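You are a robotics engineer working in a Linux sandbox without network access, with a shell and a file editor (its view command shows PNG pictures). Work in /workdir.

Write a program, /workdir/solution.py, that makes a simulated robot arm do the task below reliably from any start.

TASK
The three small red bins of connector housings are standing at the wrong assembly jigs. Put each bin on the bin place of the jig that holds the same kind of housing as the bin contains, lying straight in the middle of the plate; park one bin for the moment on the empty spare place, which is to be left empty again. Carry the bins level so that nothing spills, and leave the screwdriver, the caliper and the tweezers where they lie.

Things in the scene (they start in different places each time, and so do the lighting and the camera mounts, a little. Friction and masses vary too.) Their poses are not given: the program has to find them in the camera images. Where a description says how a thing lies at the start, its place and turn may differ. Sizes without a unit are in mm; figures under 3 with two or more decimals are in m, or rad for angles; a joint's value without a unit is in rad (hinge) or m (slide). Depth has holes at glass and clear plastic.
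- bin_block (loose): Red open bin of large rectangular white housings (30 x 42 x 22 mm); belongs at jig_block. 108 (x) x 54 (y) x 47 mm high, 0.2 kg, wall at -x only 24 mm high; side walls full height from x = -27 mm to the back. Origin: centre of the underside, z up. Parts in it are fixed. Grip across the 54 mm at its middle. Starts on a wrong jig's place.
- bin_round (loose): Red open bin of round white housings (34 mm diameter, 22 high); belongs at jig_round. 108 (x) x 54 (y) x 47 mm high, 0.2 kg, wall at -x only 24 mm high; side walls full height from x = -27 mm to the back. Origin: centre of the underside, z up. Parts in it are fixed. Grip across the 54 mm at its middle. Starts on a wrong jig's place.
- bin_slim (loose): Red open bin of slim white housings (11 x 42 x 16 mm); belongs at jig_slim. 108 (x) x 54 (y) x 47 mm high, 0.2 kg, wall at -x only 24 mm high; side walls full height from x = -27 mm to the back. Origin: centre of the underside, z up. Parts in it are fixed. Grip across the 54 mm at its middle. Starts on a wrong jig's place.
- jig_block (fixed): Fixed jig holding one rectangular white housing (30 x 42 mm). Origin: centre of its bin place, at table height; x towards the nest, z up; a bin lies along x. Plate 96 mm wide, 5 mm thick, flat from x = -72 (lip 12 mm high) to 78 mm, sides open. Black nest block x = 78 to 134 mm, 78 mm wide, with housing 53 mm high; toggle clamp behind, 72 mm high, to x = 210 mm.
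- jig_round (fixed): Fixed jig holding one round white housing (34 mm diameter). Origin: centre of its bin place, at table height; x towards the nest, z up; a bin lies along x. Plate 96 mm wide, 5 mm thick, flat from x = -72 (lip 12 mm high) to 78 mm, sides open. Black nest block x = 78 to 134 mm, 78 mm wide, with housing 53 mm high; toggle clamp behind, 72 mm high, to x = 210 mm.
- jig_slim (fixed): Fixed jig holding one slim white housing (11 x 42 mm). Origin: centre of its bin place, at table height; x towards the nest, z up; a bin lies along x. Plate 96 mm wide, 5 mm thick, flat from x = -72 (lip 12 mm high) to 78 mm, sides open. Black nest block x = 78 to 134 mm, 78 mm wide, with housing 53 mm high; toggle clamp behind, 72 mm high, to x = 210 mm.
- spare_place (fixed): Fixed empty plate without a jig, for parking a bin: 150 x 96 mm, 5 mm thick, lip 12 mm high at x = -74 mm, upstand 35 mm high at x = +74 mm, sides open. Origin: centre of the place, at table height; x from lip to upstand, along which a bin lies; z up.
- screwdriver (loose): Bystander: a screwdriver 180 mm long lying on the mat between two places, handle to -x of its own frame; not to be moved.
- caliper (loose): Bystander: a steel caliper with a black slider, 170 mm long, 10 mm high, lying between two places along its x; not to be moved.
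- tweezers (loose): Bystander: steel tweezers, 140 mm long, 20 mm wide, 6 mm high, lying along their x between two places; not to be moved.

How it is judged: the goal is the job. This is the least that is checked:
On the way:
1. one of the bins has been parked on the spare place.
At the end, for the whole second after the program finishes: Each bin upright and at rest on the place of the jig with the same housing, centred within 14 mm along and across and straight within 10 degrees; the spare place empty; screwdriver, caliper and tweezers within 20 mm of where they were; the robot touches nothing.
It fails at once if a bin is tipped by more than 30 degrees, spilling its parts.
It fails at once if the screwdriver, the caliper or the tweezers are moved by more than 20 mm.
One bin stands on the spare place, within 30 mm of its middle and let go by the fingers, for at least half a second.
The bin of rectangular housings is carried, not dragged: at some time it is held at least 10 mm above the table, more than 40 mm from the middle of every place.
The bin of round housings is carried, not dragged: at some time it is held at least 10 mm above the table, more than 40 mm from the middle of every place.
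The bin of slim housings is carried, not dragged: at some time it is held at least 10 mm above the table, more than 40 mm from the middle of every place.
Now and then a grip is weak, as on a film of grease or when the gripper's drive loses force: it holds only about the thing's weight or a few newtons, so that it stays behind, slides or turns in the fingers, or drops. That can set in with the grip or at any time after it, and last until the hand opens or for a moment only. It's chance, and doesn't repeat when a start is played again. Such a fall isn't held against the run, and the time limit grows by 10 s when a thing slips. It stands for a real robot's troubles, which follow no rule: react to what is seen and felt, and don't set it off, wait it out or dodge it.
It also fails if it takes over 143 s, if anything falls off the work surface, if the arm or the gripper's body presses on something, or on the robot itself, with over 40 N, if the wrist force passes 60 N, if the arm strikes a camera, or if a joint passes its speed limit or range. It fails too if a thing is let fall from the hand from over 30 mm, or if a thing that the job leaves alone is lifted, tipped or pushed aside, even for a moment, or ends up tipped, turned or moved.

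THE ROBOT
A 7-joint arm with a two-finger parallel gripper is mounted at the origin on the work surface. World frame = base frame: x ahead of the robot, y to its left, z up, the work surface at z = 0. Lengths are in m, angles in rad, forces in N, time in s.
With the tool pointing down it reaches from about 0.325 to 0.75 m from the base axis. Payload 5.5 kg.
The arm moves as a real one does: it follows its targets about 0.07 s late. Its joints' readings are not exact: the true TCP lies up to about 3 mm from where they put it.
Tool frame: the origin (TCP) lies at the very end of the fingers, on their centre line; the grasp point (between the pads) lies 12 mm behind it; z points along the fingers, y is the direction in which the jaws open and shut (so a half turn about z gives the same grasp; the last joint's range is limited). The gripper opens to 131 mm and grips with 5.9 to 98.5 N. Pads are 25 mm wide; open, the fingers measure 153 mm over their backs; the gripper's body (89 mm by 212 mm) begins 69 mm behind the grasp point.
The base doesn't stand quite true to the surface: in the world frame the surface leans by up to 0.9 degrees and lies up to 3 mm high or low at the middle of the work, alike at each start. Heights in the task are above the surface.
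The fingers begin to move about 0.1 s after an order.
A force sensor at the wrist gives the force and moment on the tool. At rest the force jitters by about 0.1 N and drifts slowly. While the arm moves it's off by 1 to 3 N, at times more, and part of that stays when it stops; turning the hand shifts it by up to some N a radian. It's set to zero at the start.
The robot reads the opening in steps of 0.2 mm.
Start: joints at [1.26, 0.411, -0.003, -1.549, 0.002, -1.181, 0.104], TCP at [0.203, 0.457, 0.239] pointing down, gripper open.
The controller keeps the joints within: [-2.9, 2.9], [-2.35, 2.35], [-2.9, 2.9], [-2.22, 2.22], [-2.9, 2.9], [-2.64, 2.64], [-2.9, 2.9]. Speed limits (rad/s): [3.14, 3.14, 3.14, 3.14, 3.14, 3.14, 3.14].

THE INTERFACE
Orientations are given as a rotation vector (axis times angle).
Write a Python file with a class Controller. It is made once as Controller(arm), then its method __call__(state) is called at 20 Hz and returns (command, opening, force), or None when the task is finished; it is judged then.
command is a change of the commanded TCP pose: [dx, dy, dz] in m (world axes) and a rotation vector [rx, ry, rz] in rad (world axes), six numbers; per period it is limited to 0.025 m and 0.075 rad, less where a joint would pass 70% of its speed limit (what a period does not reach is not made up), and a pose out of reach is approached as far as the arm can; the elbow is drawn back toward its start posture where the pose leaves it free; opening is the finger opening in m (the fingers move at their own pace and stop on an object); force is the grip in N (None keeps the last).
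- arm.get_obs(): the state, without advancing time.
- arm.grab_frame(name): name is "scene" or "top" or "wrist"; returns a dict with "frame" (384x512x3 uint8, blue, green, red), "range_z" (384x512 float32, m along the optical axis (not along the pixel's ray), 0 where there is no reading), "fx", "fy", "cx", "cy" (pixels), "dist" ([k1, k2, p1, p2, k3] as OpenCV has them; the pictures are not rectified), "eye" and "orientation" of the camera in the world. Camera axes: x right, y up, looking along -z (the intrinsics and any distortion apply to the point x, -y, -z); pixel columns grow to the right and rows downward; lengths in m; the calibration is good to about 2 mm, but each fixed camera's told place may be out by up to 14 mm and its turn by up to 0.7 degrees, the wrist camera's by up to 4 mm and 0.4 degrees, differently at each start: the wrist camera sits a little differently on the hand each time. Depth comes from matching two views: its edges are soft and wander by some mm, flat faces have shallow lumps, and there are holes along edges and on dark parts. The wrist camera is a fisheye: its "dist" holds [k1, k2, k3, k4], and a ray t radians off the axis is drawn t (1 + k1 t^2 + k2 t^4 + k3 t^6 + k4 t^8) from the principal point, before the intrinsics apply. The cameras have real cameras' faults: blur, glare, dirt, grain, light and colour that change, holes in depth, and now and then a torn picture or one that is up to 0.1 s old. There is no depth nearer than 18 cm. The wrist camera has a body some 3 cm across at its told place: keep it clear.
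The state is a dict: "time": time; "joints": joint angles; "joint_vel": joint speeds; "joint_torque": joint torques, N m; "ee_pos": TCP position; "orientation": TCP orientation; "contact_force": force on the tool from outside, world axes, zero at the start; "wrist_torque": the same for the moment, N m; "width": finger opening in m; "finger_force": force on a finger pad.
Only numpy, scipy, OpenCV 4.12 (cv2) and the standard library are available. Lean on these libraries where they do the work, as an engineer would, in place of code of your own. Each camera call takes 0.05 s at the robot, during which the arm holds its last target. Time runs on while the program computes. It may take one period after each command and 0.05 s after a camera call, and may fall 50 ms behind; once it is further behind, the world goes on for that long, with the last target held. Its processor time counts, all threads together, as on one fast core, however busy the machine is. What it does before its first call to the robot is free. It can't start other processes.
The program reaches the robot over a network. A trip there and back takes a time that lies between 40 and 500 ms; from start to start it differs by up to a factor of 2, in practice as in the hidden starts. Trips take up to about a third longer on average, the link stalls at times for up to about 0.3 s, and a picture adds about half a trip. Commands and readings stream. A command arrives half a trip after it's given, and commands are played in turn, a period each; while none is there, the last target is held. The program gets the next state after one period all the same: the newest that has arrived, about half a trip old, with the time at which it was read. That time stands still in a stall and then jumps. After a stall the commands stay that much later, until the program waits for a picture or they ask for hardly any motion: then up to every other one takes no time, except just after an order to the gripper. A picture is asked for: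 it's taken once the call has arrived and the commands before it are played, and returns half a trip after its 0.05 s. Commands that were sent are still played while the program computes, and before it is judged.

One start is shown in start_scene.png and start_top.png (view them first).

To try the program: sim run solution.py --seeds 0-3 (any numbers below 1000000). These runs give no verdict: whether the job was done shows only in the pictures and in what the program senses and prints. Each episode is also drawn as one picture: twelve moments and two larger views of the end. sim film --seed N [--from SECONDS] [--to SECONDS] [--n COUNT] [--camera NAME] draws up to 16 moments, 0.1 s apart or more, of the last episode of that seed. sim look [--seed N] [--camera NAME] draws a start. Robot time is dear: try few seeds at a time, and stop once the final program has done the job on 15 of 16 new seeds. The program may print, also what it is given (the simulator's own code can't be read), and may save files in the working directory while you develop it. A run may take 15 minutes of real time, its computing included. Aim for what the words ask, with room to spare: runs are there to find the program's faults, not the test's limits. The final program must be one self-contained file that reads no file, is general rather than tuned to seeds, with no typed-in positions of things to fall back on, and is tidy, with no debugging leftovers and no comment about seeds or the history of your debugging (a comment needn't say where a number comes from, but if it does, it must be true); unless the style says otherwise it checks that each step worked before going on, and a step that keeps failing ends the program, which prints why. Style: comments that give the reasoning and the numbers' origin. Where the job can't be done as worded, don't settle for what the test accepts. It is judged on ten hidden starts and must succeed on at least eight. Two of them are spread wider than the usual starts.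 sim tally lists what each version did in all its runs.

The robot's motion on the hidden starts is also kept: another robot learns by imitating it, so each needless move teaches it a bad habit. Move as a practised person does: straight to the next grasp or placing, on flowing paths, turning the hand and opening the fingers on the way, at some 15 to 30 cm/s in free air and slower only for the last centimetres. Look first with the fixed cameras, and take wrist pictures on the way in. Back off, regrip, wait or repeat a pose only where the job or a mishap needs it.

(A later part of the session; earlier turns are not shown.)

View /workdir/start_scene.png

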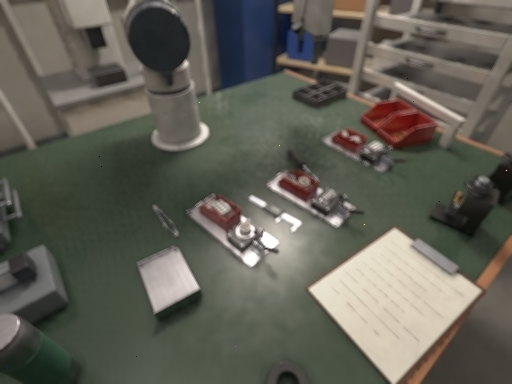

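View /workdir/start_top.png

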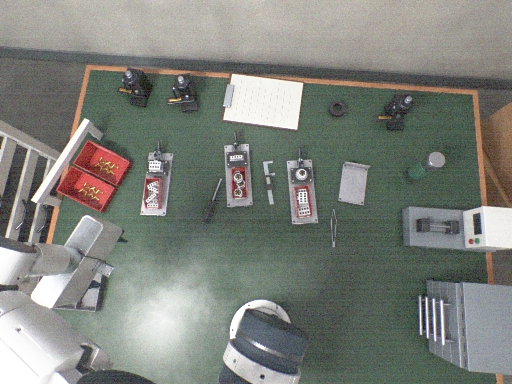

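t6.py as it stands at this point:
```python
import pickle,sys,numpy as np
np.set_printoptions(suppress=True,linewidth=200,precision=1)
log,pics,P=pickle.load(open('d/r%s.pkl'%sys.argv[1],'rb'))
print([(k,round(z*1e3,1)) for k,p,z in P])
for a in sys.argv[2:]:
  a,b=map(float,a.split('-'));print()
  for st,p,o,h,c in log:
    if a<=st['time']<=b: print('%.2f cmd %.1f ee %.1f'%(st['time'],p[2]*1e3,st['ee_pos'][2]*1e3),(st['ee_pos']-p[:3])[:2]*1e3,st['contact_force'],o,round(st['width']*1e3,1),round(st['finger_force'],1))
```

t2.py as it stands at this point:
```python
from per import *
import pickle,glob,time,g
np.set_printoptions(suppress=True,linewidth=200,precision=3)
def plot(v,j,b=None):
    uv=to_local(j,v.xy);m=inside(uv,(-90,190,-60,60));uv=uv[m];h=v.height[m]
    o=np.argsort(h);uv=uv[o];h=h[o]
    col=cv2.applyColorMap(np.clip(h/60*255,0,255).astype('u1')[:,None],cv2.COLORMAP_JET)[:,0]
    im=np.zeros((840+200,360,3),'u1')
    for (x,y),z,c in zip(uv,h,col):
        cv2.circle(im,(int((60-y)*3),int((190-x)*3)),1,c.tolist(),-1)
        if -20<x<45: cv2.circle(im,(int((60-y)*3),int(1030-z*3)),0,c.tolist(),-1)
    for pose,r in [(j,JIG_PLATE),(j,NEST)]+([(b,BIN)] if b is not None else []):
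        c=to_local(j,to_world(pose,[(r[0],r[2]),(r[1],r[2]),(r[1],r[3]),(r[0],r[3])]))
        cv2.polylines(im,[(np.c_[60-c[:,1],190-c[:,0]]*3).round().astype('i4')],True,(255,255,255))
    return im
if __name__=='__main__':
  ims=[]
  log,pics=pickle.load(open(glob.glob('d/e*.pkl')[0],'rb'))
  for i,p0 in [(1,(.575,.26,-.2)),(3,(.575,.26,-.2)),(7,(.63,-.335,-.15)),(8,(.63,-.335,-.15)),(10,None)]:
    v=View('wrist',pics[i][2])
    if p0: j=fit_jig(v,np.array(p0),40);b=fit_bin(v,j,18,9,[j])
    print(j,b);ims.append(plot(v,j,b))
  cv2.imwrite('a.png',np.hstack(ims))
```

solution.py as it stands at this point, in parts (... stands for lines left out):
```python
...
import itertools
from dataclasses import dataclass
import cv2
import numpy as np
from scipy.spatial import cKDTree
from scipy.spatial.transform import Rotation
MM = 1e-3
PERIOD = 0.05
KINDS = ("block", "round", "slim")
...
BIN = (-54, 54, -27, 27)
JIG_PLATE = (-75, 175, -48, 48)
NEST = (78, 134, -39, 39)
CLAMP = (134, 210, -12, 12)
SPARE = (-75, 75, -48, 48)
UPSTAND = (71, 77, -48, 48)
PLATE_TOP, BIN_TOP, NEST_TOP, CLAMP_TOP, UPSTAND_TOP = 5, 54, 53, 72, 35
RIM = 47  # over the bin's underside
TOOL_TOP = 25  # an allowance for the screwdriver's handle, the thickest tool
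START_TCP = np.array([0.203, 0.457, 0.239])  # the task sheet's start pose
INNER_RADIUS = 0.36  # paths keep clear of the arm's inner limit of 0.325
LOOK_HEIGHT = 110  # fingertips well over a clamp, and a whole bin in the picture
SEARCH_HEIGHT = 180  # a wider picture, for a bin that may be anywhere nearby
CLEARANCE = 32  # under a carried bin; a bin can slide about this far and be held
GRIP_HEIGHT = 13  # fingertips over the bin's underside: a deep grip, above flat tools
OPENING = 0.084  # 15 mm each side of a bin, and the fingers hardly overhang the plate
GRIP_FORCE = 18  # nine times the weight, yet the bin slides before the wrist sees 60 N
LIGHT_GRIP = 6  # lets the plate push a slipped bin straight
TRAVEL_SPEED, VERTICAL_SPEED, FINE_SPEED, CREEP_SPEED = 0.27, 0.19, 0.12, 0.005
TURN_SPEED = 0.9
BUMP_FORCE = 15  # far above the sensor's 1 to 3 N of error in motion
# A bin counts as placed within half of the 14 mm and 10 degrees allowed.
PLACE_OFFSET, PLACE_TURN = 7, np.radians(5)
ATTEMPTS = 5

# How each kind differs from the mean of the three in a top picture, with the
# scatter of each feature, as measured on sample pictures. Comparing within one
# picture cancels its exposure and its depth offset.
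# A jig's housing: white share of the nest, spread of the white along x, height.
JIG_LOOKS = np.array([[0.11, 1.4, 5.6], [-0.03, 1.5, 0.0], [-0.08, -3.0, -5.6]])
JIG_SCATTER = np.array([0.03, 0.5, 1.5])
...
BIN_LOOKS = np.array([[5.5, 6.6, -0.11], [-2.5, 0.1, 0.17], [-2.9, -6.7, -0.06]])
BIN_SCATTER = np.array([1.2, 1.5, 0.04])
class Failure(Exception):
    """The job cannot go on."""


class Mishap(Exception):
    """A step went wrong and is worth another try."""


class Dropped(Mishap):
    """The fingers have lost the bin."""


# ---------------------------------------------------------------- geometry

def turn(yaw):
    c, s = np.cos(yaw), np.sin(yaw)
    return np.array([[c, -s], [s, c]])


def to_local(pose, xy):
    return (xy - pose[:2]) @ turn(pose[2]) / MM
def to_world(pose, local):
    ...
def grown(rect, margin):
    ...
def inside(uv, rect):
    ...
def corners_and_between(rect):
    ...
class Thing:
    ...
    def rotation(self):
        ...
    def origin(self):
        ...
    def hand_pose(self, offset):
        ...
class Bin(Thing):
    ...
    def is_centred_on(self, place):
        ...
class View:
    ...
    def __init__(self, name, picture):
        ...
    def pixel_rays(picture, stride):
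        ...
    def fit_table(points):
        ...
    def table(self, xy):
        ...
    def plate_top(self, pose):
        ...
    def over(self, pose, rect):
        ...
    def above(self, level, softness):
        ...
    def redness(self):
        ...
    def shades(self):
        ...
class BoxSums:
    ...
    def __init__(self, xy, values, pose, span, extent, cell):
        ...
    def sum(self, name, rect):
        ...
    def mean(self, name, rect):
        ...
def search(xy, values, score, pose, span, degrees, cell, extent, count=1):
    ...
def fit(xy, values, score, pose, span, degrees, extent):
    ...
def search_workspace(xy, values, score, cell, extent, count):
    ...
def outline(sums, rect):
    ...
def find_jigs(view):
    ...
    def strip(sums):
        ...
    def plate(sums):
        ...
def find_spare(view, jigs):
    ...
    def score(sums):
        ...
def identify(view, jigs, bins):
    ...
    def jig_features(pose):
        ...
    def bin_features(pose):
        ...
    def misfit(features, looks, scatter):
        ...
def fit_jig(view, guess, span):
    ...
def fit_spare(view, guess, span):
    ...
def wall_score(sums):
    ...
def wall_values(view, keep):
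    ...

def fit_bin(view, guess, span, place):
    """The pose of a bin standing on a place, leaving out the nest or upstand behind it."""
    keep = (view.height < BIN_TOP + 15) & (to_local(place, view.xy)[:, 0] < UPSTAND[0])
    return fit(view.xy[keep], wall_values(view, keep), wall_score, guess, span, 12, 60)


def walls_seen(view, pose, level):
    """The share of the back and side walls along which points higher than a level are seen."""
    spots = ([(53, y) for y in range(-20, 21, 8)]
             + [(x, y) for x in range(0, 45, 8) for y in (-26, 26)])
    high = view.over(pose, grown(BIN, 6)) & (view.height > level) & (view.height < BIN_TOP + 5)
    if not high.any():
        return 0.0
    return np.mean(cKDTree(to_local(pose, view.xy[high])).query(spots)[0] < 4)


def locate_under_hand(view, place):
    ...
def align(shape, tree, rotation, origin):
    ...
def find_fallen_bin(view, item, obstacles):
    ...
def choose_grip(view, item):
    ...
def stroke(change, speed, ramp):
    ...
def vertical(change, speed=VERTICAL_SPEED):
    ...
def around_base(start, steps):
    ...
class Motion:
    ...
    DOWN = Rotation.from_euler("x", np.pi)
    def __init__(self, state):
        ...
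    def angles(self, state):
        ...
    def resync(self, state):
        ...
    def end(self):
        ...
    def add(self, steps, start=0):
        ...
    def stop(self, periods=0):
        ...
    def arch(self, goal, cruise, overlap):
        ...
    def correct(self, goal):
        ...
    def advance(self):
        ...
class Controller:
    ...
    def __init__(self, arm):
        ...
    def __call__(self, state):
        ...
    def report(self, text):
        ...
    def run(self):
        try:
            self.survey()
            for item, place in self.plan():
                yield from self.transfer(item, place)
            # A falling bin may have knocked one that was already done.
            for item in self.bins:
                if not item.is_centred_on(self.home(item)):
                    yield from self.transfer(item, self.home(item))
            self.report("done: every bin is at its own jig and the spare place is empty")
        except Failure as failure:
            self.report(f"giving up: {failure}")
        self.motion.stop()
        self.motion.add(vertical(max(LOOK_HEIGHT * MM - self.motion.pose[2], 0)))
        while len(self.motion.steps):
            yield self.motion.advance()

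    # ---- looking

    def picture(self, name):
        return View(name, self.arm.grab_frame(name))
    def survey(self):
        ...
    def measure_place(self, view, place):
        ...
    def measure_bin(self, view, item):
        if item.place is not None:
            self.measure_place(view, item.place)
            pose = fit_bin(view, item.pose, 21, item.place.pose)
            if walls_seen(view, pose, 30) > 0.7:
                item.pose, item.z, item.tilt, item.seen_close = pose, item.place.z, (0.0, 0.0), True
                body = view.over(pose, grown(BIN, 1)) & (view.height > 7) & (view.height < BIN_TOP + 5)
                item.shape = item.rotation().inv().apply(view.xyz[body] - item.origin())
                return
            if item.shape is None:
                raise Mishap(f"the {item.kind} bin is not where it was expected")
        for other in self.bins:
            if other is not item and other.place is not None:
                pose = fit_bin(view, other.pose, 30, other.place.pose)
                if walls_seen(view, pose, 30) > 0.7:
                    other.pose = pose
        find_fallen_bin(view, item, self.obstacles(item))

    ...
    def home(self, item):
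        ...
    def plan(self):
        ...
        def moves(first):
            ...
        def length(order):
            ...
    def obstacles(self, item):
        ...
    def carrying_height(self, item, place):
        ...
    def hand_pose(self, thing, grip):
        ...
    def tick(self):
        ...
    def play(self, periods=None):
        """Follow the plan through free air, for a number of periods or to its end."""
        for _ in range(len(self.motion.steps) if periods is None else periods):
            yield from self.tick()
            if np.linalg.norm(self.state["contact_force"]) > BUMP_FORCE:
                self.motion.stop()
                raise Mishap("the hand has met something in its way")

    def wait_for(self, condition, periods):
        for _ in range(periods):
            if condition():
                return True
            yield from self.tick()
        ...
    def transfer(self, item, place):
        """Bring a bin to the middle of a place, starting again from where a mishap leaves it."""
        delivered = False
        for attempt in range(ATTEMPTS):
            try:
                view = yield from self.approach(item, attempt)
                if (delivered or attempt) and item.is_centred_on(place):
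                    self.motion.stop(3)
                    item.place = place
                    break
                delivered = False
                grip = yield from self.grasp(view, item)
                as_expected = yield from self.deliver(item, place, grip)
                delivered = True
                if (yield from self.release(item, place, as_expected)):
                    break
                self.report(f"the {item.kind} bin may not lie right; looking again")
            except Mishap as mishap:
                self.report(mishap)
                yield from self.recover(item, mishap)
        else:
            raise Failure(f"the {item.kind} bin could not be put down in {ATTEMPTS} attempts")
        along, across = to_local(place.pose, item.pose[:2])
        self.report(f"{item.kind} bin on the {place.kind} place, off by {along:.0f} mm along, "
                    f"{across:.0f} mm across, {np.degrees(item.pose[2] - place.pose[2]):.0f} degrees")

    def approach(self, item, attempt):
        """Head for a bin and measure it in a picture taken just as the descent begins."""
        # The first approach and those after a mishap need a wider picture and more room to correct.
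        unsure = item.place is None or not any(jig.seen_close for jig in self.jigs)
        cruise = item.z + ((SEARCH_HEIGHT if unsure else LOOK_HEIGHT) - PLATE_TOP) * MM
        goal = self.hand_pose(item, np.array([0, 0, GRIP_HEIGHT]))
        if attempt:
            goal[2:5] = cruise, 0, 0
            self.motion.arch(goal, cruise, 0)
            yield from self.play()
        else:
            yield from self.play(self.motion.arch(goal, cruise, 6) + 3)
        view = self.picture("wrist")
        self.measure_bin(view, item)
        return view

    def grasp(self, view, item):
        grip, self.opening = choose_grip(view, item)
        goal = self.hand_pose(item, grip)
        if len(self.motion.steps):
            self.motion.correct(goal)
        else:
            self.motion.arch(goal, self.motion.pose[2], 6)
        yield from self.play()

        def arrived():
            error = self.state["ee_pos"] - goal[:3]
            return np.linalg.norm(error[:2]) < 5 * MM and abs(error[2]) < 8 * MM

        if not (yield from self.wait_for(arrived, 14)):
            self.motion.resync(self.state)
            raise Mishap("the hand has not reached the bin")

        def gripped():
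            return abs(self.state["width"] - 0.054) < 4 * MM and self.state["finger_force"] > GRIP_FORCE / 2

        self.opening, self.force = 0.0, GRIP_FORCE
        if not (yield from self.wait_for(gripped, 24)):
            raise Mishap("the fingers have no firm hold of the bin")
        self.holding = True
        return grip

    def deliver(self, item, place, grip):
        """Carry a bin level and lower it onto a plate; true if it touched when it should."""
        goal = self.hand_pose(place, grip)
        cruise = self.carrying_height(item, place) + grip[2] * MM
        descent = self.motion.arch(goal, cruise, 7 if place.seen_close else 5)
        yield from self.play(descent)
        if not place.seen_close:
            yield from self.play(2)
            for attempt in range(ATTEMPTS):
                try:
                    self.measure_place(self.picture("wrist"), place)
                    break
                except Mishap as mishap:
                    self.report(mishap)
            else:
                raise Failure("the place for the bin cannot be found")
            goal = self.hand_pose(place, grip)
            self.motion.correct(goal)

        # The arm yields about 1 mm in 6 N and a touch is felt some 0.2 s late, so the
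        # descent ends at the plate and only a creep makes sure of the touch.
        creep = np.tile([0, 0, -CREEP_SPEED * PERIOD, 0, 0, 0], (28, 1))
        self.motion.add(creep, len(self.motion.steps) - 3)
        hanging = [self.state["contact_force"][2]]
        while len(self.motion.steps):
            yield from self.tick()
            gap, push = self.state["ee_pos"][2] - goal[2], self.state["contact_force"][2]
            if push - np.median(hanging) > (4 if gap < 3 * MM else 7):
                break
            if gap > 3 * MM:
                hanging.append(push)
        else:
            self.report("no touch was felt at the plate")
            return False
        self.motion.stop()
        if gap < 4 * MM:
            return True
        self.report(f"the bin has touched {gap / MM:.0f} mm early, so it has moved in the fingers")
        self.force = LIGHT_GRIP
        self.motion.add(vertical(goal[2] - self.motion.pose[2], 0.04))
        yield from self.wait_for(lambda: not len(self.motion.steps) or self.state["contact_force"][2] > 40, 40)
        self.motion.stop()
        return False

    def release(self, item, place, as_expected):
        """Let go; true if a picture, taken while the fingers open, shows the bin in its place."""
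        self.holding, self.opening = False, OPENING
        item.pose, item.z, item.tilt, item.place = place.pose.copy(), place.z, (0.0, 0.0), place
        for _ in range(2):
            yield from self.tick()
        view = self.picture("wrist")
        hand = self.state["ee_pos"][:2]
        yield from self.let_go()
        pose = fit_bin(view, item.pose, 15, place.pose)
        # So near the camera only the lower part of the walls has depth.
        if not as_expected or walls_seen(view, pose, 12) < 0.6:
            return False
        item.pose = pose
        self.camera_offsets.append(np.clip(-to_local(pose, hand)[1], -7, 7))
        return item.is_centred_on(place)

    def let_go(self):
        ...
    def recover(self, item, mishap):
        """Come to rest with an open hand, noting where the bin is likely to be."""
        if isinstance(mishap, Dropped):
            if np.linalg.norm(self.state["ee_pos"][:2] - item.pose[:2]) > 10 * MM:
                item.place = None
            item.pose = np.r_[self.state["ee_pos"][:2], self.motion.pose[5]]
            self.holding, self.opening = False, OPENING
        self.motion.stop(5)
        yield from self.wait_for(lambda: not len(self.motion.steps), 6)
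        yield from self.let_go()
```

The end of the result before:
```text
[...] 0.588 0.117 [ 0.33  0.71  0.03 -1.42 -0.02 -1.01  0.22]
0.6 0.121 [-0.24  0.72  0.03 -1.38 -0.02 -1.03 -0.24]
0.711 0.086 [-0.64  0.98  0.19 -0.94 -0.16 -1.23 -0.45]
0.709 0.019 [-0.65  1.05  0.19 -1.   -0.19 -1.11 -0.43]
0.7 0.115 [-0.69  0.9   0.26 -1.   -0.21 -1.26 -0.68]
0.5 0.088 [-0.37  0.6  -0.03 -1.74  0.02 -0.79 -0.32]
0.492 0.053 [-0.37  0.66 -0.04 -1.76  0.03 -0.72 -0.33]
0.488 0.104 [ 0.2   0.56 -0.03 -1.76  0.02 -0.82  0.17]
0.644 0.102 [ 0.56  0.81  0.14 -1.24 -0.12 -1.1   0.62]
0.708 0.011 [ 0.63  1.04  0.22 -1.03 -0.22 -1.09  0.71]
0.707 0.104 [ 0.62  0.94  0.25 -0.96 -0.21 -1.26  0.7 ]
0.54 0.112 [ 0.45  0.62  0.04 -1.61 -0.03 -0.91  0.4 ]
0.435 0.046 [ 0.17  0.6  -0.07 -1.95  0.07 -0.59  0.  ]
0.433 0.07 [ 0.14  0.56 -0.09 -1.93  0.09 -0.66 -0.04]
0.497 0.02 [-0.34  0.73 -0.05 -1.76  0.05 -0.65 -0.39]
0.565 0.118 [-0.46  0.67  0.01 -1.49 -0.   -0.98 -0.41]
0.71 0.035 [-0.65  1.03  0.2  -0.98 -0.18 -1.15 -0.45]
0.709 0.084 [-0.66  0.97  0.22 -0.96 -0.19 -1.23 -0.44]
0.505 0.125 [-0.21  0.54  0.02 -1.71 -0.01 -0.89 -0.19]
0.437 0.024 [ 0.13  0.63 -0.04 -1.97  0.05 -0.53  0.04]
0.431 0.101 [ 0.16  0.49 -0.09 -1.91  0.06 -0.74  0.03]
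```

```bash
cd /workdir; python3 - <<'E'
s=open('solution.py').read()
def rep(a,b):
    global s
    assert s.count(a)==1,(a,s.count(a)); s=s.replace(a,b)
rep('''        pose = fit_bin(view, item.pose, 15, place.pose)
        # So near the camera only the lower part of the walls has depth.
        if not as_expected or walls_seen(view, pose, 12) < 0.6:
            return False
        item.pose = pose
        self.camera_offsets.append(np.clip(-to_local(pose, hand)[1], -7, 7))
''','''        offset = locate_under_hand(view, place.pose) if as_expected else None
        if offset is None:
            return False
        item.pose[:2] = to_world(place.pose, offset)  # the jaws have held it straight
        self.camera_offsets.append(np.clip(offset[1] - to_local(place.pose, hand)[1], -7, 7))
''')
rep("def walls_seen(view, pose, level):\n    \"\"\"The share of the back and side walls along which points higher than a level are seen.\"\"\"","def walls_seen(view, pose):\n    \"\"\"Whether high points line most of the back and side walls of a bin standing level.\"\"\"")
rep("(view.height > level) & (view.height < BIN_TOP + 5)","(view.height > 30) & (view.height < BIN_TOP + 5)")
rep('''    if not high.any():
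        return 0.0
    return np.mean(cKDTree(to_local(pose, view.xy[high])).query(spots)[0] < 4)''','''    return high.any() and np.mean(cKDTree(to_local(pose, view.xy[high])).query(spots)[0] < 4) > 0.7''')
s=s.replace("walls_seen(view, pose, 30) > 0.7","walls_seen(view, pose)")
rep("BUMP_FORCE = 15  # far above the sensor's 1 to 3 N of error in motion","BUMP_FORCE = 25  # twice the jolt seen as a lift begins")
rep('''class Dropped(Mishap):
    """The fingers have lost the bin."""
''','''class Dropped(Mishap):
    """The fingers have lost the bin."""


class Bumped(Mishap):
    """The hand or its load has met something where free air was expected."""
''')
rep('''                self.motion.stop()
                raise Mishap("the hand has met something in its way")
''','''                self.motion.stop()
                self.motion.add(vertical(20 * MM))
                yield from self.finish()
                raise Bumped("the hand has met something in its way")

    def finish(self):
        while len(self.motion.steps):
            yield from self.tick()
''')
rep('''        self.holding = True
        return grip
''','''        self.holding = True
        # Joint friction leaves the hand up to 2 mm high or low; the bin is put down likewise.
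        return grip + [0, 0, (self.state["ee_pos"][2] - goal[2]) / MM]
''')
rep('''                as_expected = yield from self.deliver(item, place, grip)
''','''                yield from self.carry(item, place, grip)
                as_expected = yield from self.set_down(place, grip)
''')
a=s.index("    def deliver("); b=s.index("        hanging = [")
s=s[:a]+'''    def carry(self, item, place, grip):
        """Take a bin, level, to where its descent onto a plate has just begun."""
        over_plate = grip + [0, 0, TOUCH_GAP]
        cruise = self.carrying_height(item, place) + grip[2] * MM
        for _ in range(2):
            try:
                goal = self.hand_pose(place, over_plate)
                yield from self.play(self.motion.arch(goal, cruise, 7 if place.seen_close else 5) + 2)
                break
            except Bumped as bump:
                self.report(bump)
                cruise += 35 * MM  # the bin may be hanging low in the fingers
        else:
            raise Failure("the way to the place is blocked")
        if place.seen_close:
            return
        for _ in range(ATTEMPTS):
            try:
                self.measure_place(self.picture("wrist"), place)
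                self.motion.correct(self.hand_pose(place, over_plate))
                return
            except Mishap as mishap:
                self.report(mishap)
        raise Failure("the place for the bin cannot be found")

    def set_down(self, place, grip):
        """Finish the descent by feel; true if the bin touched the plate when it should."""
        goal = self.hand_pose(place, grip)
        creep = np.tile([0, 0, -CREEP_SPEED * PERIOD, 0, 0, 0], (30, 1))
        self.motion.add(creep, max(len(self.motion.steps) - 3, 0))
'''+s[b:]
rep("0.12, 0.005","0.12, 0.006")
rep("TURN_SPEED = 0.9\n","""TURN_SPEED = 0.9
# The arm yields only about 1 mm in 6 N and a touch is felt some 0.2 s late, so a
# descent ends this far over the plate and creeps the rest.
TOUCH_GAP = 1.2
""")
rep("(4 if gap < 3 * MM else 7)","(3.5 if gap < 3 * MM else 7)")
rep('''        self.motion.stop(5)
        yield from self.wait_for(lambda: not len(self.motion.steps), 6)
''','''        self.motion.stop(5)
        yield from self.finish()
''')
rep('''            goal[2:5] = cruise, 0, 0
''','''            goal[2:5] = cruise, 0, 0
            # The hand hides what lies nearer the base, so a search is also tried from further in.
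            if item.place is None and attempt % 2 == 0:
                goal[:2] = to_world(item.pose, (-50, 0))
''')
open('solution.py','w').write(s)
E
cat > inj.py <<'E'
_D = Controller
class Controller(_D):
    n=0; k=0; drop=0
    def grasp(s, view, item):
        s.n+=1
        if s.n==1:
            item.z+=.018; g=yield from super().grasp(view,item); item.z-=.018; return g
        s.k=0
        return (yield from super().grasp(view,item))
    def __call__(s, st):
        r=super().__call__(st)
        if r is None: return r
        if s.holding: s.k+=1
        if s.holding and ((s.n==3 and 1<=s.k<=14) or (s.n==5 and 20<=s.k<=24)): return r[0],.066,r[2]
        return r
E
cat solution.py devtail.py inj.py > dev2.py; sim run dev2.py --seeds 3
```

```text
seed 3: ran (40.05 s, 0.56 s of it while the program computed)
  peaks (forces smoothed over 0.04 s; joint_speed as a share of its limit): {'wrist_N': 33.29, 'joint_speed': 0.26}
  printed:
      0.0 s  slim bin at block jig, block bin at round jig, round bin at slim jig
      5.4 s  the bin has touched 14 mm early, so it has moved in the fingers
      6.3 s  the slim bin may not lie right; looking again
      7.3 s  slim bin on the spare place, off by 3 mm along, 0 mm across, 0 degrees
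     14.4 s  the bin has touched 5 mm early, so it has moved in the fingers
     15.4 s  the block bin may not lie right; looking again
     16.5 s  block bin on the block place, off by 2 mm along, 2 mm across, 0 degrees
     21.8 s  the bin has slipped out of the fingers
     28.4 s  round bin on the round place, off by 0 mm along, -1 mm across, 0 degrees
     33.9 s  the bin has slipped out of the fingers
     35.3 s  the slim bin is not to be seen standing upright
     36.1 s  the slim bin is not to be seen standing upright
     37.0 s  the slim bin is not to be seen standing upright
     37.9 s  the slim bin is not to be seen standing upright
     37.9 s  giving up: the slim bin could not be put down in 5 attempts
    file 13158 offs [-0.7] cpu [0.41, 0.04, 0.04, 0.05, 0.04, 0.12, 0.02, 0.1, 0.12, 0.12, 0.13]
seed 3 drawn, picture: /workdir/pics/film_22_3.png
1 run
```

View /workdir/pics/film_22_3.png

```bash
cd /workdir; python3 t6.py 13158 5.1-6.2 10.3-11.3 14.1-15.2 21.2-22.2 33.3-34.2 | cut -c1-90
```

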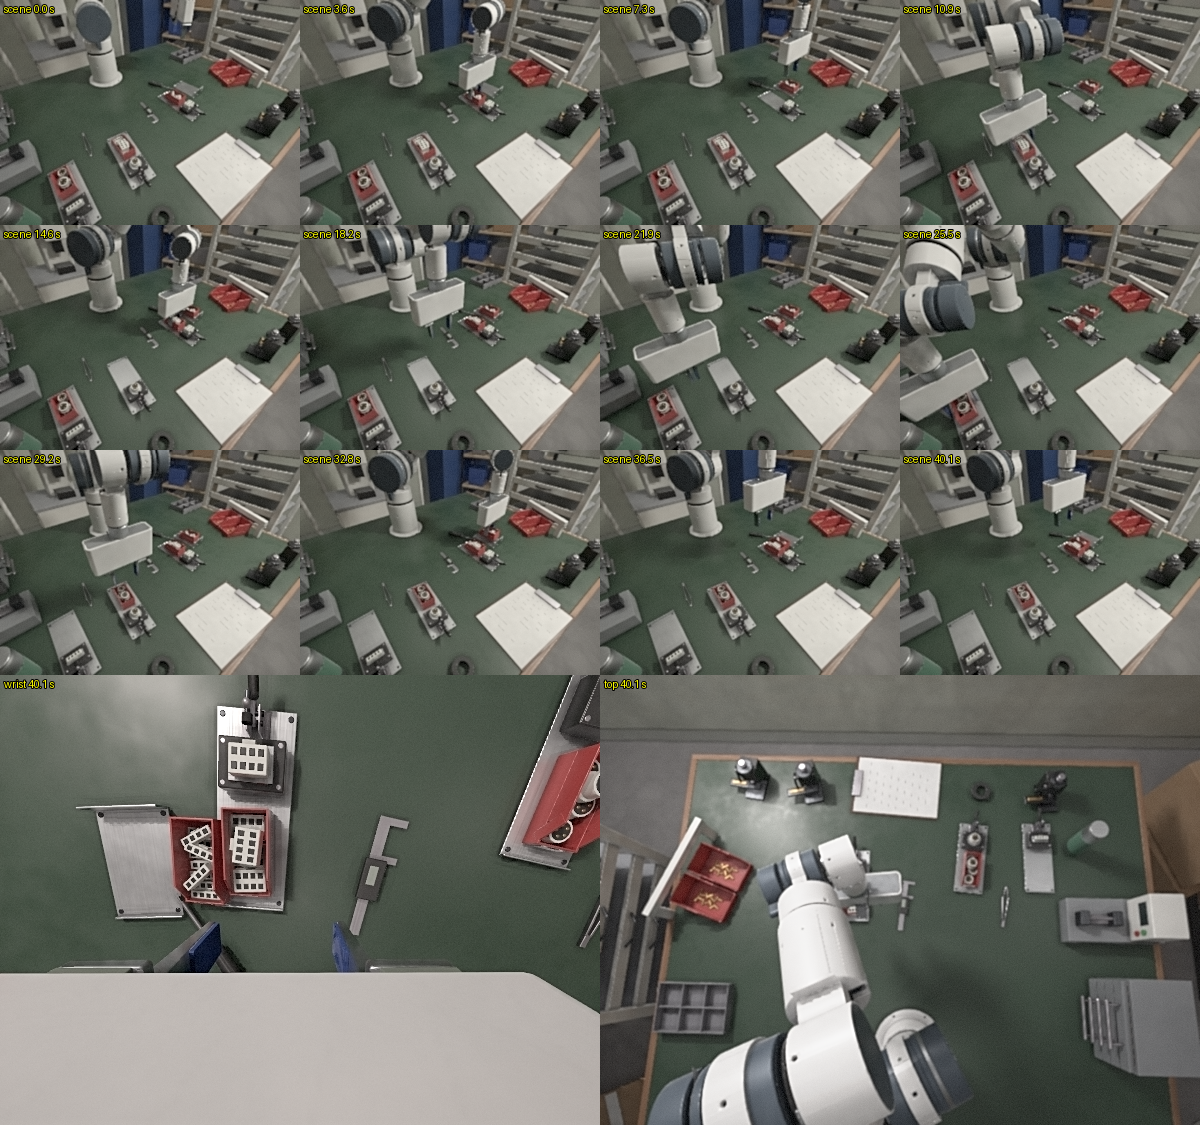

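```text
[('block', np.float64(4.1)), ('round', np.float64(8.9)), ('slim', np.float64(12.0)), ('spa

5.12 cmd 43.9 ee 64.2 [ 1.9 -2.9] [ 1.2 -1.1 -0.9] 0.0 53.9 18.0
5.17 cmd 35.8 ee 60.8 [ 1.6 -1.5] [-0.8 -0.9 -2.3] 0.0 53.9 17.9
5.22 cmd 28.5 ee 55.9 [2.7 0.6] [-0.4 -1.4 -2.5] 0.0 53.9 17.9
5.28 cmd 22.5 ee 49.8 [4.  2.6] [ 1.9  0.5 -1.5] 0.0 53.9 17.9
5.33 cmd 18.3 ee 41.3 [2.7 2.8] [ 0.7 -0.3 -2.5] 0.0 53.9 17.9
5.38 cmd 15.3 ee 32.3 [0.7 2.1] [-0.1 -0.6 -4. ] 0.0 53.9 17.9
5.42 cmd 15.3 ee 26.8 [1.3 2. ] [-5.4 -1.9 33.7] 0.0 53.9 18.0
5.47 cmd 15.2 ee 23.7 [2.5 2.1] [-4.6 -1.7 35.3] 0.0 53.9 18.5
5.53 cmd 15.0 ee 18.0 [2.8 2.2] [1.2 1.1 9. ] 0.0 53.9 6.0
5.58 cmd 14.7 ee 15.3 [2.1 2. ] [2.4 0.3 9. ] 0.0 53.9 6.0
5.62 cmd 14.3 ee 15.2 [2. 2.] [1.7 0.1 5.7] 0.0 53.9 6.0
5.67 cmd 13.9 ee 15.2 [2. 2.] [ 0.5  0.1 11.9] 0.0 53.9 6.0
5.72 cmd 13.5 ee 15.1 [2. 2.] [ 0.  -0.5 11.6] 0.0 53.9 6.0
5.78 cmd 13.2 ee 14.8 [2. 2.] [ 0.3 -0.3 11.2] 0.0 53.9 6.0
5.83 cmd 13.0 ee 14.6 [2. 2.] [-0.  -0.5 11.3] 0.0 53.9 6.0
5.88 cmd 12.9 ee 14.4 [2. 2.] [-0.2 -0.6 11.2] 0.0 53.9 6.0
5.92 cmd 12.9 ee 14.1 [2. 2.] [-0.4 -0.6 11.1] 0.0 53.9 6.0
5.97 cmd 12.9 ee 13.9 [2.1 2. ] [-0.1 -0.8 11.2] 0.084 53.9 6.0
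6.03 cmd 12.9 ee 13.8 [2.1 2. ] [-0.3 -0.7 11.2] 0.084 53.9 6.0
6.07 cmd 12.9 ee 13.6 [2.1 2. ] [-0.2 -0.6 11.2] 0.084 53.9 6.0

10.46 cmd 94.7 ee 104.5 [-2.8  0.4] [-1.9 -1.7 -1.8] 0.084 84.0 0.0
10.51 cmd 88.2 ee 104.4 [-1.1  3.4] [0.2 1.2 0.1] 0.084 84.0 0.0
10.55 cmd 80.7 ee 104.1 [0.4 3.9] [-0.3  1.2  2.1] 0.084 84.0 0.0
10.61 cmd 72.3 ee 99.2 [2.1 2.1] [-0.1 -1.3  0.6] 0.084 84.0 0.0
10.66 cmd 63.3 ee 92.6 [4.  1.3] [ 0.4 -0.7 -0.3] 0.084 84.0 0.0
10.71 cmd 54.1 ee 85.0 [4.9 1.3] [ 1.2 -0.7  0.4] 0.084 84.0 0.0
10.76 cmd 45.3 ee 76.0 [4.  2.1] [ 0.3  0.1 -1.2] 0.084 84.0 0.0
10.81 cmd 37.4 ee 67.4 [3.  2.5] [-1.   0.3 -1. ] 0.084 84.0 0.0
10.86 cmd 31.1 ee 59.1 [3.5 2.4] [ 0.8 -0.3  0.3] 0.084 84.0 0.0
10.91 cmd 26.5 ee 49.8 [3.5 2.6] [ 0.1 -0.4 -0.2] 0.084 84.0 0.0
10.96 cmd 23.6 ee 40.9 [2.8 2.7] [-0.1  0.  -1. ] 0.084 84.0 0.0
11.00 cmd 22.3 ee 34.4 [2.1 2.3] [ 0.7 -0.6 -1.2] 0.084 84.0 0.0
11.06 cmd 21.9 ee 27.2 [1.2 1.8] [-0.3 -0.  -0.9] 0.084 84.0 0.0
11.08 cmd 21.9 ee 25.0 [0.7 1.5] [ 0.1  0.1 -1.9] 0.0 84.0 0.0
11.08 cmd 21.9 ee 25.0 [0.7 1.5] [ 0.1  0.1 -1.9] 0.0 84.0 0.0
11.20 cmd 21.9 ee 21.2 [ 0.2 -0.2] [ 0.1 -0.1 -0.8] 0.0 84.0 0.0
11.26 cmd 21.9 ee 21.6 [ 0.5 -1.1] [-0.  -0.8  0. ] 0.0 84.0 0.0

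14.11 cmd 21.2 ee 53.1 [2.6 1.6] [-0.7 -0.1 -3.3] 0.0 53.9 18.0
14.15 cmd 18.1 ee 45.3 [2.5 1.8] [-0.8 -0.  -3.2] 0.0 53.9 18.0
14.21 cmd 16.4 ee 35.4 [2.2 1.5] [-0.2 -0.6 -3.9] 0.0 53.9 18.0
14.26 cmd 15.7 ee 28.3 [1.9 1.2] [-0.1 -0.6 -4.6] 0.0 53.9 18.0
14.31 cmd 15.4 ee 22.8 [1.4 1.3] [ 0.3 -0.  -4.3] 0.0 53.9 18.0
14.36 cmd 15.4 ee 20.0 [1.4 1.4] [-8.8  0.4 32.8] 0.0 53.9 18.0
14.41 cmd 15.4 ee 19.4 [1.9 1.3] [-7.1 -0.7 34.5] 0.0 53.9 18.0
14.46 cmd 15.4 ee 18.4 [2.5 1.4] [-2.5 -1.  12.4] 0.0 54.1 6.0
14.51 cmd 15.4 ee 17.5 [2.7 1.4] [-0.5 -2.7 10.7] 0.0 54.1 6.0
14.56 cmd 15.4 ee 17.4 [2.7 1.5] [-0.2 -2.5  8.6] 0.0 54.1 6.0
14.61 cmd 15.4 ee 17.4 [2.7 1.5] [-0.1 -3.1  9.9] 0.0 54.1 6.0
14.66 cmd 15.4 ee 17.4 [2.7 1.5] [-0.2 -3.3 10.7] 0.0 54.1 6.0
14.71 cmd 15.4 ee 17.4 [2.7 1.6] [ 0.  -2.9  9.6] 0.0 54.1 6.0
14.76 cmd 15.4 ee 17.4 [2.7 1.8] [ 0.3 -2.8  9.9] 0.0 54.1 6.0
14.81 cmd 15.4 ee 17.4 [2.7 1.8] [ 0.2 -2.   9.7] 0.0 54.1 6.0
14.86 cmd 15.4 ee 17.4 [2.7 1.8] [ 0.6 -1.4  8. ] 0.0 54.1 6.0
14.91 cmd 15.4 ee 17.4 [2.7 1.8] [ 0.7 -0.8  7.3] 0.084 54.1 6.0
14.93 cmd 15.4 ee 17.4 [2.7 1.8] [ 0.5 -0.6  8.2] 0.084 54.1 6.0
14.93 cmd 15.4 ee 17.4 [2.7 1.8] [ 0.5 -0.6  8.2] 0.084 54.1 6.0

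21.23 cmd 71.9 ee 46.7 [-2.6 -7.6] [ 0.1  0.5 -1. ] 0.0 66.1 0.0
21.28 cmd 74.5 ee 56.5 [ -1.4 -15.2] [ 0.  -0.2  0.5] 0.0 66.1 0.0
21.33 cmd 75.7 ee 65.2 [ -0.9 -24.5] [-0.6  0.3 -0.5] 0.0 66.1 0.0
21.38 cmd 76.1 ee 71.2 [  0.2 -35.1] [-0.1 -2.9  1. ] 0.0 66.1 0.0
21.43 cmd 76.1 ee 76.4 [  0.5 -40.9] [-0.9 -1.8  1.7] 0.0 66.1 0.0
21.48 cmd 76.1 ee 77.3 [  1.  -43.8] [ 0.9 -0.4  0.3] 0.0 66.1 0.0
21.53 cmd 76.1 ee 77.1 [  1.4 -45.8] [-0.4 -0.4 -0.6] 0.0 66.1 0.0
21.58 cmd 76.1 ee 77.1 [  1.4 -47.5] [-0.2 -0.8  0.2] 0.0 66.1 0.0
21.63 cmd 76.1 ee 77.1 [  1.3 -48.2] [-0.1 -1.  -0.2] 0.0 66.1 0.0
21.68 cmd 76.1 ee 77.2 [  1.6 -47.8] [-0.  -0.5  0.4] 0.0 62.2 0.0
21.73 cmd 76.1 ee 77.5 [  2.1 -47.2] [0.4 0.1 0.6] 0.0 53.1 0.0
21.78 cmd 76.1 ee 77.7 [  2.5 -44.5] [ 0.5  0.1 -0.4] 0.084 42.4 0.0
21.83 cmd 76.1 ee 77.9 [  2.6 -40. ] [-0.  -0.9  0.1] 0.084 30.9 0.0
21.88 cmd 76.1 ee 78.0 [  2.6 -33.3] [ 0.3 -0.1 -0.4] 0.084 19.4 0.0
21.93 cmd 76.1 ee 78.1 [  2.9 -24.7] [-0.5  0.6  0.1] 0.084 8.1 0.0
21.98 cmd 76.1 ee 78.4 [  3.4 -15.7] [ 0.2  1.2 -0.7] 0.084 10.7 0.0
22.03 cmd 76.1 ee 78.5 [ 3.8 -7.4] [ 0.3  1.4 -0.7] 0.084 19.6 0.0
22.08 cmd 76.1 ee 78.4 [ 3.7 -2. ] [ 0.5  1.  -0.4] 0.084 30.5 0.0
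22.13 cmd 76.1 ee 78.0 [3.  0.7] [ 0.2  0.4 -0.3] 0.084 41.8 0.0
22.18 cmd 76.1 ee 77.4 [2.2 1.1] [ 0.1  0.3 -0.3] 0.084 53.5 0.0

33.31 cmd 105.9 ee 107.0 [-8.  47.2] [-0.8 -1.5 -2.1] 0.0 53.9 18.0
33.36 cmd 105.9 ee 106.9 [-8.  46.9] [ 0.3 -1.2 -2.4] 0.0 53.9 18.0
33.41 cmd 105.9 ee 106.7 [-7.9 46.4] [ 0.6 -1.  -3.3] 0.0 53.9 18.0
33.46 cmd 105.9 ee 106.6 [-7.9 46.1] [ 0.5 -0.8 -3.1] 0.0 53.9 18.0
33.51 cmd 105.9 ee 106.8 [-7.6 46.1] [-0.5 -0.4  0.9] 0.0 57.8 0.0
33.56 cmd 105.9 ee 107.0 [-7.3 46.2] [ 0.5 -1.   1. ] 0.0 63.0 0.0
33.61 cmd 105.9 ee 107.0 [-7.3 46.2] [ 0.8 -0.   0.1] 0.0 65.0 0.0
33.66 cmd 105.9 ee 107.0 [-7.3 46.3] [-0.   2.9 -3.2] 0.0 65.7 3.0
33.71 cmd 105.9 ee 107.0 [-7.4 46.4] [ 0.4  1.1 -0.5] 0.0 65.9 0.0
33.76 cmd 105.9 ee 107.1 [-7.2 46.2] [ 1.2 -0.6 -0.1] 0.0 62.2 0.0
33.81 cmd 105.9 ee 107.1 [-7.2 46.1] [-0.2  0.3 -0.1] 0.0 53.1 0.0
33.86 cmd 105.9 ee 107.1 [-6.8 43.9] [-0.1  0.8 -0.3] 0.084 42.4 0.0
33.91 cmd 105.9 ee 107.1 [-5.9 39.5] [ 0.2  0.2 -1.1] 0.084 30.9 0.0
33.96 cmd 105.9 ee 107.2 [-4.7 32.9] [ 0.2 -0.4 -0.5] 0.084 19.4 0.0
34.00 cmd 105.9 ee 107.2 [-3.6 26.4] [ 0.9 -1.4  0.3] 0.084 9.7 0.0
34.06 cmd 105.9 ee 107.2 [-1.8 15.6] [ 1.  -2.1 -0.2] 0.084 10.7 0.0
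34.10 cmd 105.9 ee 107.2 [-0.5  8.7] [ 0.8 -1.8 -0.4] 0.084 18.0 0.0
34.16 cmd 105.9 ee 107.3 [0.8 2. ] [ 0.4 -1.9 -0.5] 0.084 30.5 0.0
```

```bash
cd /workdir; python3 t6.py 13158 11.3-14.1 | cut -c1-90 | awk 'NR<22 || NR%3==0'; cat > t7.py <<'E'
import solution as S,pickle,sys,numpy as np,cv2
from t2 import plot
np.set_printoptions(suppress=True,linewidth=200,precision=3)
log,pics,P=pickle.load(open('d/r13158.pkl','rb'))
for t,n,f,p in pics: print(t,n,p)
c=S.Controller(None)
T={k:S.Thing(p,z,k,seen_close=True) for k,p,z in P};c.spare=T['spare'];c.jigs=[T[k] for k in S.KINDS]
slim=S.Bin(T['spare'].pose.copy(),0,'slim',place=T['spare']);blk=S.Bin(T['block'].pose.copy(),0,'block',place=T['block']);c.bins=[slim,blk]
c.measure_bin(S.View('wrist',pics[-5][2]),slim)
al=S.align
def a2(*a):
    r=al(*a);print(' init',a[3],a[2].as_euler('xyz',degrees=True),'->',r[0],r[1].as_euler('xyz',degrees=True),r[2]);return r
S.align=a2;ims=[]
for k in (-4,-3):
    slim.place=None;slim.pose=pics[-4][3][[0,1,5]]
    v=S.View('wrist',pics[k][2])
    try:c.measure_bin(v,slim)
    except S.Mishap as e:print(e)
    print(blk.pose,T['block'].pose)
    j=T['block'].pose.copy();j[1]+=.04;ims.append(plot(v,j,blk.pose))
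cv2.imwrite('a.png',np.hstack(ims))
E
python3 t7.py
```

View /workdir/a.png

```text
[('block', np.float64(4.1)), ('round', np.float64(8.9)), ('slim', np.float64(12.0)), ('spa

11.31 cmd 21.9 ee 21.4 [ 0.5 -1. ] [ 0.2 -0.6 -0.5] 0.0 83.6 0.0
11.36 cmd 21.9 ee 20.8 [ 0.2 -0.4] [-0.2 -0.1 -0.6] 0.0 77.6 0.0
11.40 cmd 21.9 ee 20.7 [ 0.1 -0.1] [-0.  -0.1 -0.5] 0.0 69.5 0.0
11.46 cmd 21.9 ee 20.5 [ 0.  -0.1] [-0.  -0.4 -0.4] 0.0 56.6 0.0
11.51 cmd 22.3 ee 20.4 [-0. -0.] [-0.2 -0.1  1.6] 0.0 53.9 18.0
11.56 cmd 23.5 ee 20.4 [-0. -0.] [-0.2  1.   4.1] 0.0 53.9 18.0
11.61 cmd 26.2 ee 20.4 [-0. -0.] [-0.4  1.2  6.3] 0.0 53.9 18.0
11.66 cmd 30.6 ee 20.4 [-0. -0.] [-0.6  1.7  8.3] 0.0 53.9 18.0
11.71 cmd 36.6 ee 20.4 [-0. -0.] [-0.9  1.5  7.1] 0.0 53.9 18.0
11.76 cmd 44.1 ee 20.5 [-0.1  0. ] [ 0.5 -0.8 -3.9] 0.0 53.9 18.0
11.81 cmd 52.5 ee 21.6 [-0.8  0.3] [-0.4 -0.3 -5.8] 0.0 53.9 18.0
11.85 cmd 61.2 ee 24.6 [-1.5  0.3] [ 0.4 -0.1 -5.2] 0.0 53.9 18.0
11.91 cmd 69.9 ee 31.4 [-2.5 -0.7] [ 0.8 -0.6 -2.8] 0.0 53.9 18.0
11.96 cmd 78.3 ee 38.7 [-3.  -3.1] [-1.   0.3 -5.2] 0.0 53.9 18.0
12.01 cmd 85.7 ee 48.0 [-1.1 -7.8] [-0.  -0.2 -4.6] 0.0 53.9 18.0
12.06 cmd 91.8 ee 58.1 [  2.1 -14.6] [ 0.7 -1.  -2.9] 0.0 53.9 18.0
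12.11 cmd 96.1 ee 67.5 [  4.7 -22.7] [ 1.1 -0.5 -2.4] 0.0 53.9 18.0
12.16 cmd 98.8 ee 76.1 [  6.4 -32.4] [ 0.3 -1.2 -3.2] 0.0 53.9 18.0
12.21 cmd 100.1 ee 84.6 [  9.1 -42.4] [-2.1 -2.9 -2.4] 0.0 53.9 18.0
12.36 cmd 100.4 ee 99.6 [ 16.9 -51.2] [ 0.3  0.1 -2.7] 0.0 53.9 18.0
12.51 cmd 100.4 ee 101.3 [ 16.3 -51.6] [ 0.1 -0.6 -2.9] 0.0 53.9 18.0
12.66 cmd 100.4 ee 101.1 [ 16.1 -50.5] [-0.2 -0.5 -2.8] 0.0 53.9 18.0
12.81 cmd 100.4 ee 101.3 [ 16.  -50.5] [ 0.1 -0.4 -2.8] 0.0 53.9 18.0
12.96 cmd 100.4 ee 101.4 [ 16.  -50.4] [ 0.8 -0.4 -3.1] 0.0 53.9 18.0
13.10 cmd 100.4 ee 101.5 [ 16.4 -52.5] [ 0.  -0.7 -3.3] 0.0 53.9 18.0
13.26 cmd 100.4 ee 101.6 [ 15.7 -50.3] [-0.8 -1.2 -3.8] 0.0 53.9 18.0
13.41 cmd 100.4 ee 101.7 [ 15.4 -50. ] [ 0.  -0.9 -2.7] 0.0 53.9 18.0
13.56 cmd 98.7 ee 101.7 [ 12.8 -41.7] [-0.4 -0.7 -4.4] 0.0 53.9 18.0
13.71 cmd 84.7 ee 101.7 [  5.5 -21. ] [-0.5  0.6 -3.4] 0.0 53.9 18.0
13.86 cmd 58.5 ee 97.2 [ 2.8 -1.4] [-0.4  0.6 -1.5] 0.0 53.9 18.0
14.00 cmd 32.3 ee 74.3 [3.5 2.5] [-0.6  0.3 -2.7] 0.0 53.9 18.0
0.0 top [0.203 0.457 0.239 0.    0.    1.153]
2.1083 wrist [0.459 0.196 0.18  0.    0.    0.113]
4.8333 wrist [0.432 0.339 0.065 0.    0.    0.138]
6.0667 wrist [0.431 0.343 0.013 0.    0.    0.14 ]
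7.3167 wrist [0.431 0.343 0.107 0.    0.    0.14 ]
10.275 wrist [ 0.57  -0.197  0.105  0.     0.     0.014]
14.9333 wrist [0.46  0.194 0.015 0.    0.    0.022]
16.4583 wrist [0.46  0.194 0.109 0.    0.    0.022]
19.6 wrist [ 0.571 -0.431  0.111  0.     0.     0.004]
23.4333 wrist [ 0.57  -0.344  0.187  0.     0.    -0.053]
28.175 wrist [ 0.566 -0.197  0.019  0.     0.    -0.105]
31.1583 wrist [0.433 0.34  0.103 0.    0.    0.138]
35.3083 wrist [0.469 0.148 0.177 0.    0.    0.109]
36.1417 wrist [0.419 0.142 0.177 0.    0.    0.109]
37.0333 wrist [0.469 0.148 0.177 0.    0.    0.109]
37.9333 wrist [0.419 0.142 0.177 0.    0.    0.109]
 init [0.445 0.251 0.005] [0.    0.    6.229] -> 0.5128205128205128 [-7.181  0.167  4.866] [0.446 0.25  0.004]
 init [0.445 0.251 0.005] [   0.       0.    -173.771] -> 0.2517482517482518 [   3.494    1.907 -176.624] [0.454 0.259 0.004]
the slim bin is not to be seen standing upright
[0.461 0.202 0.1  ] [0.46  0.193 0.022]
 init [0.445 0.251 0.006] [0.    0.    6.229] -> 0.6899766899766899 [-6.69  -0.314  4.319] [0.446 0.249 0.004]
 init [0.445 0.251 0.006] [   0.       0.    -173.771] -> 0.2773892773892774 [   3.672    2.371 -173.165] [0.447 0.252 0.007]
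the slim bin is not to be seen standing upright
[0.464 0.193 0.074] [0.46  0.193 0.022]
```

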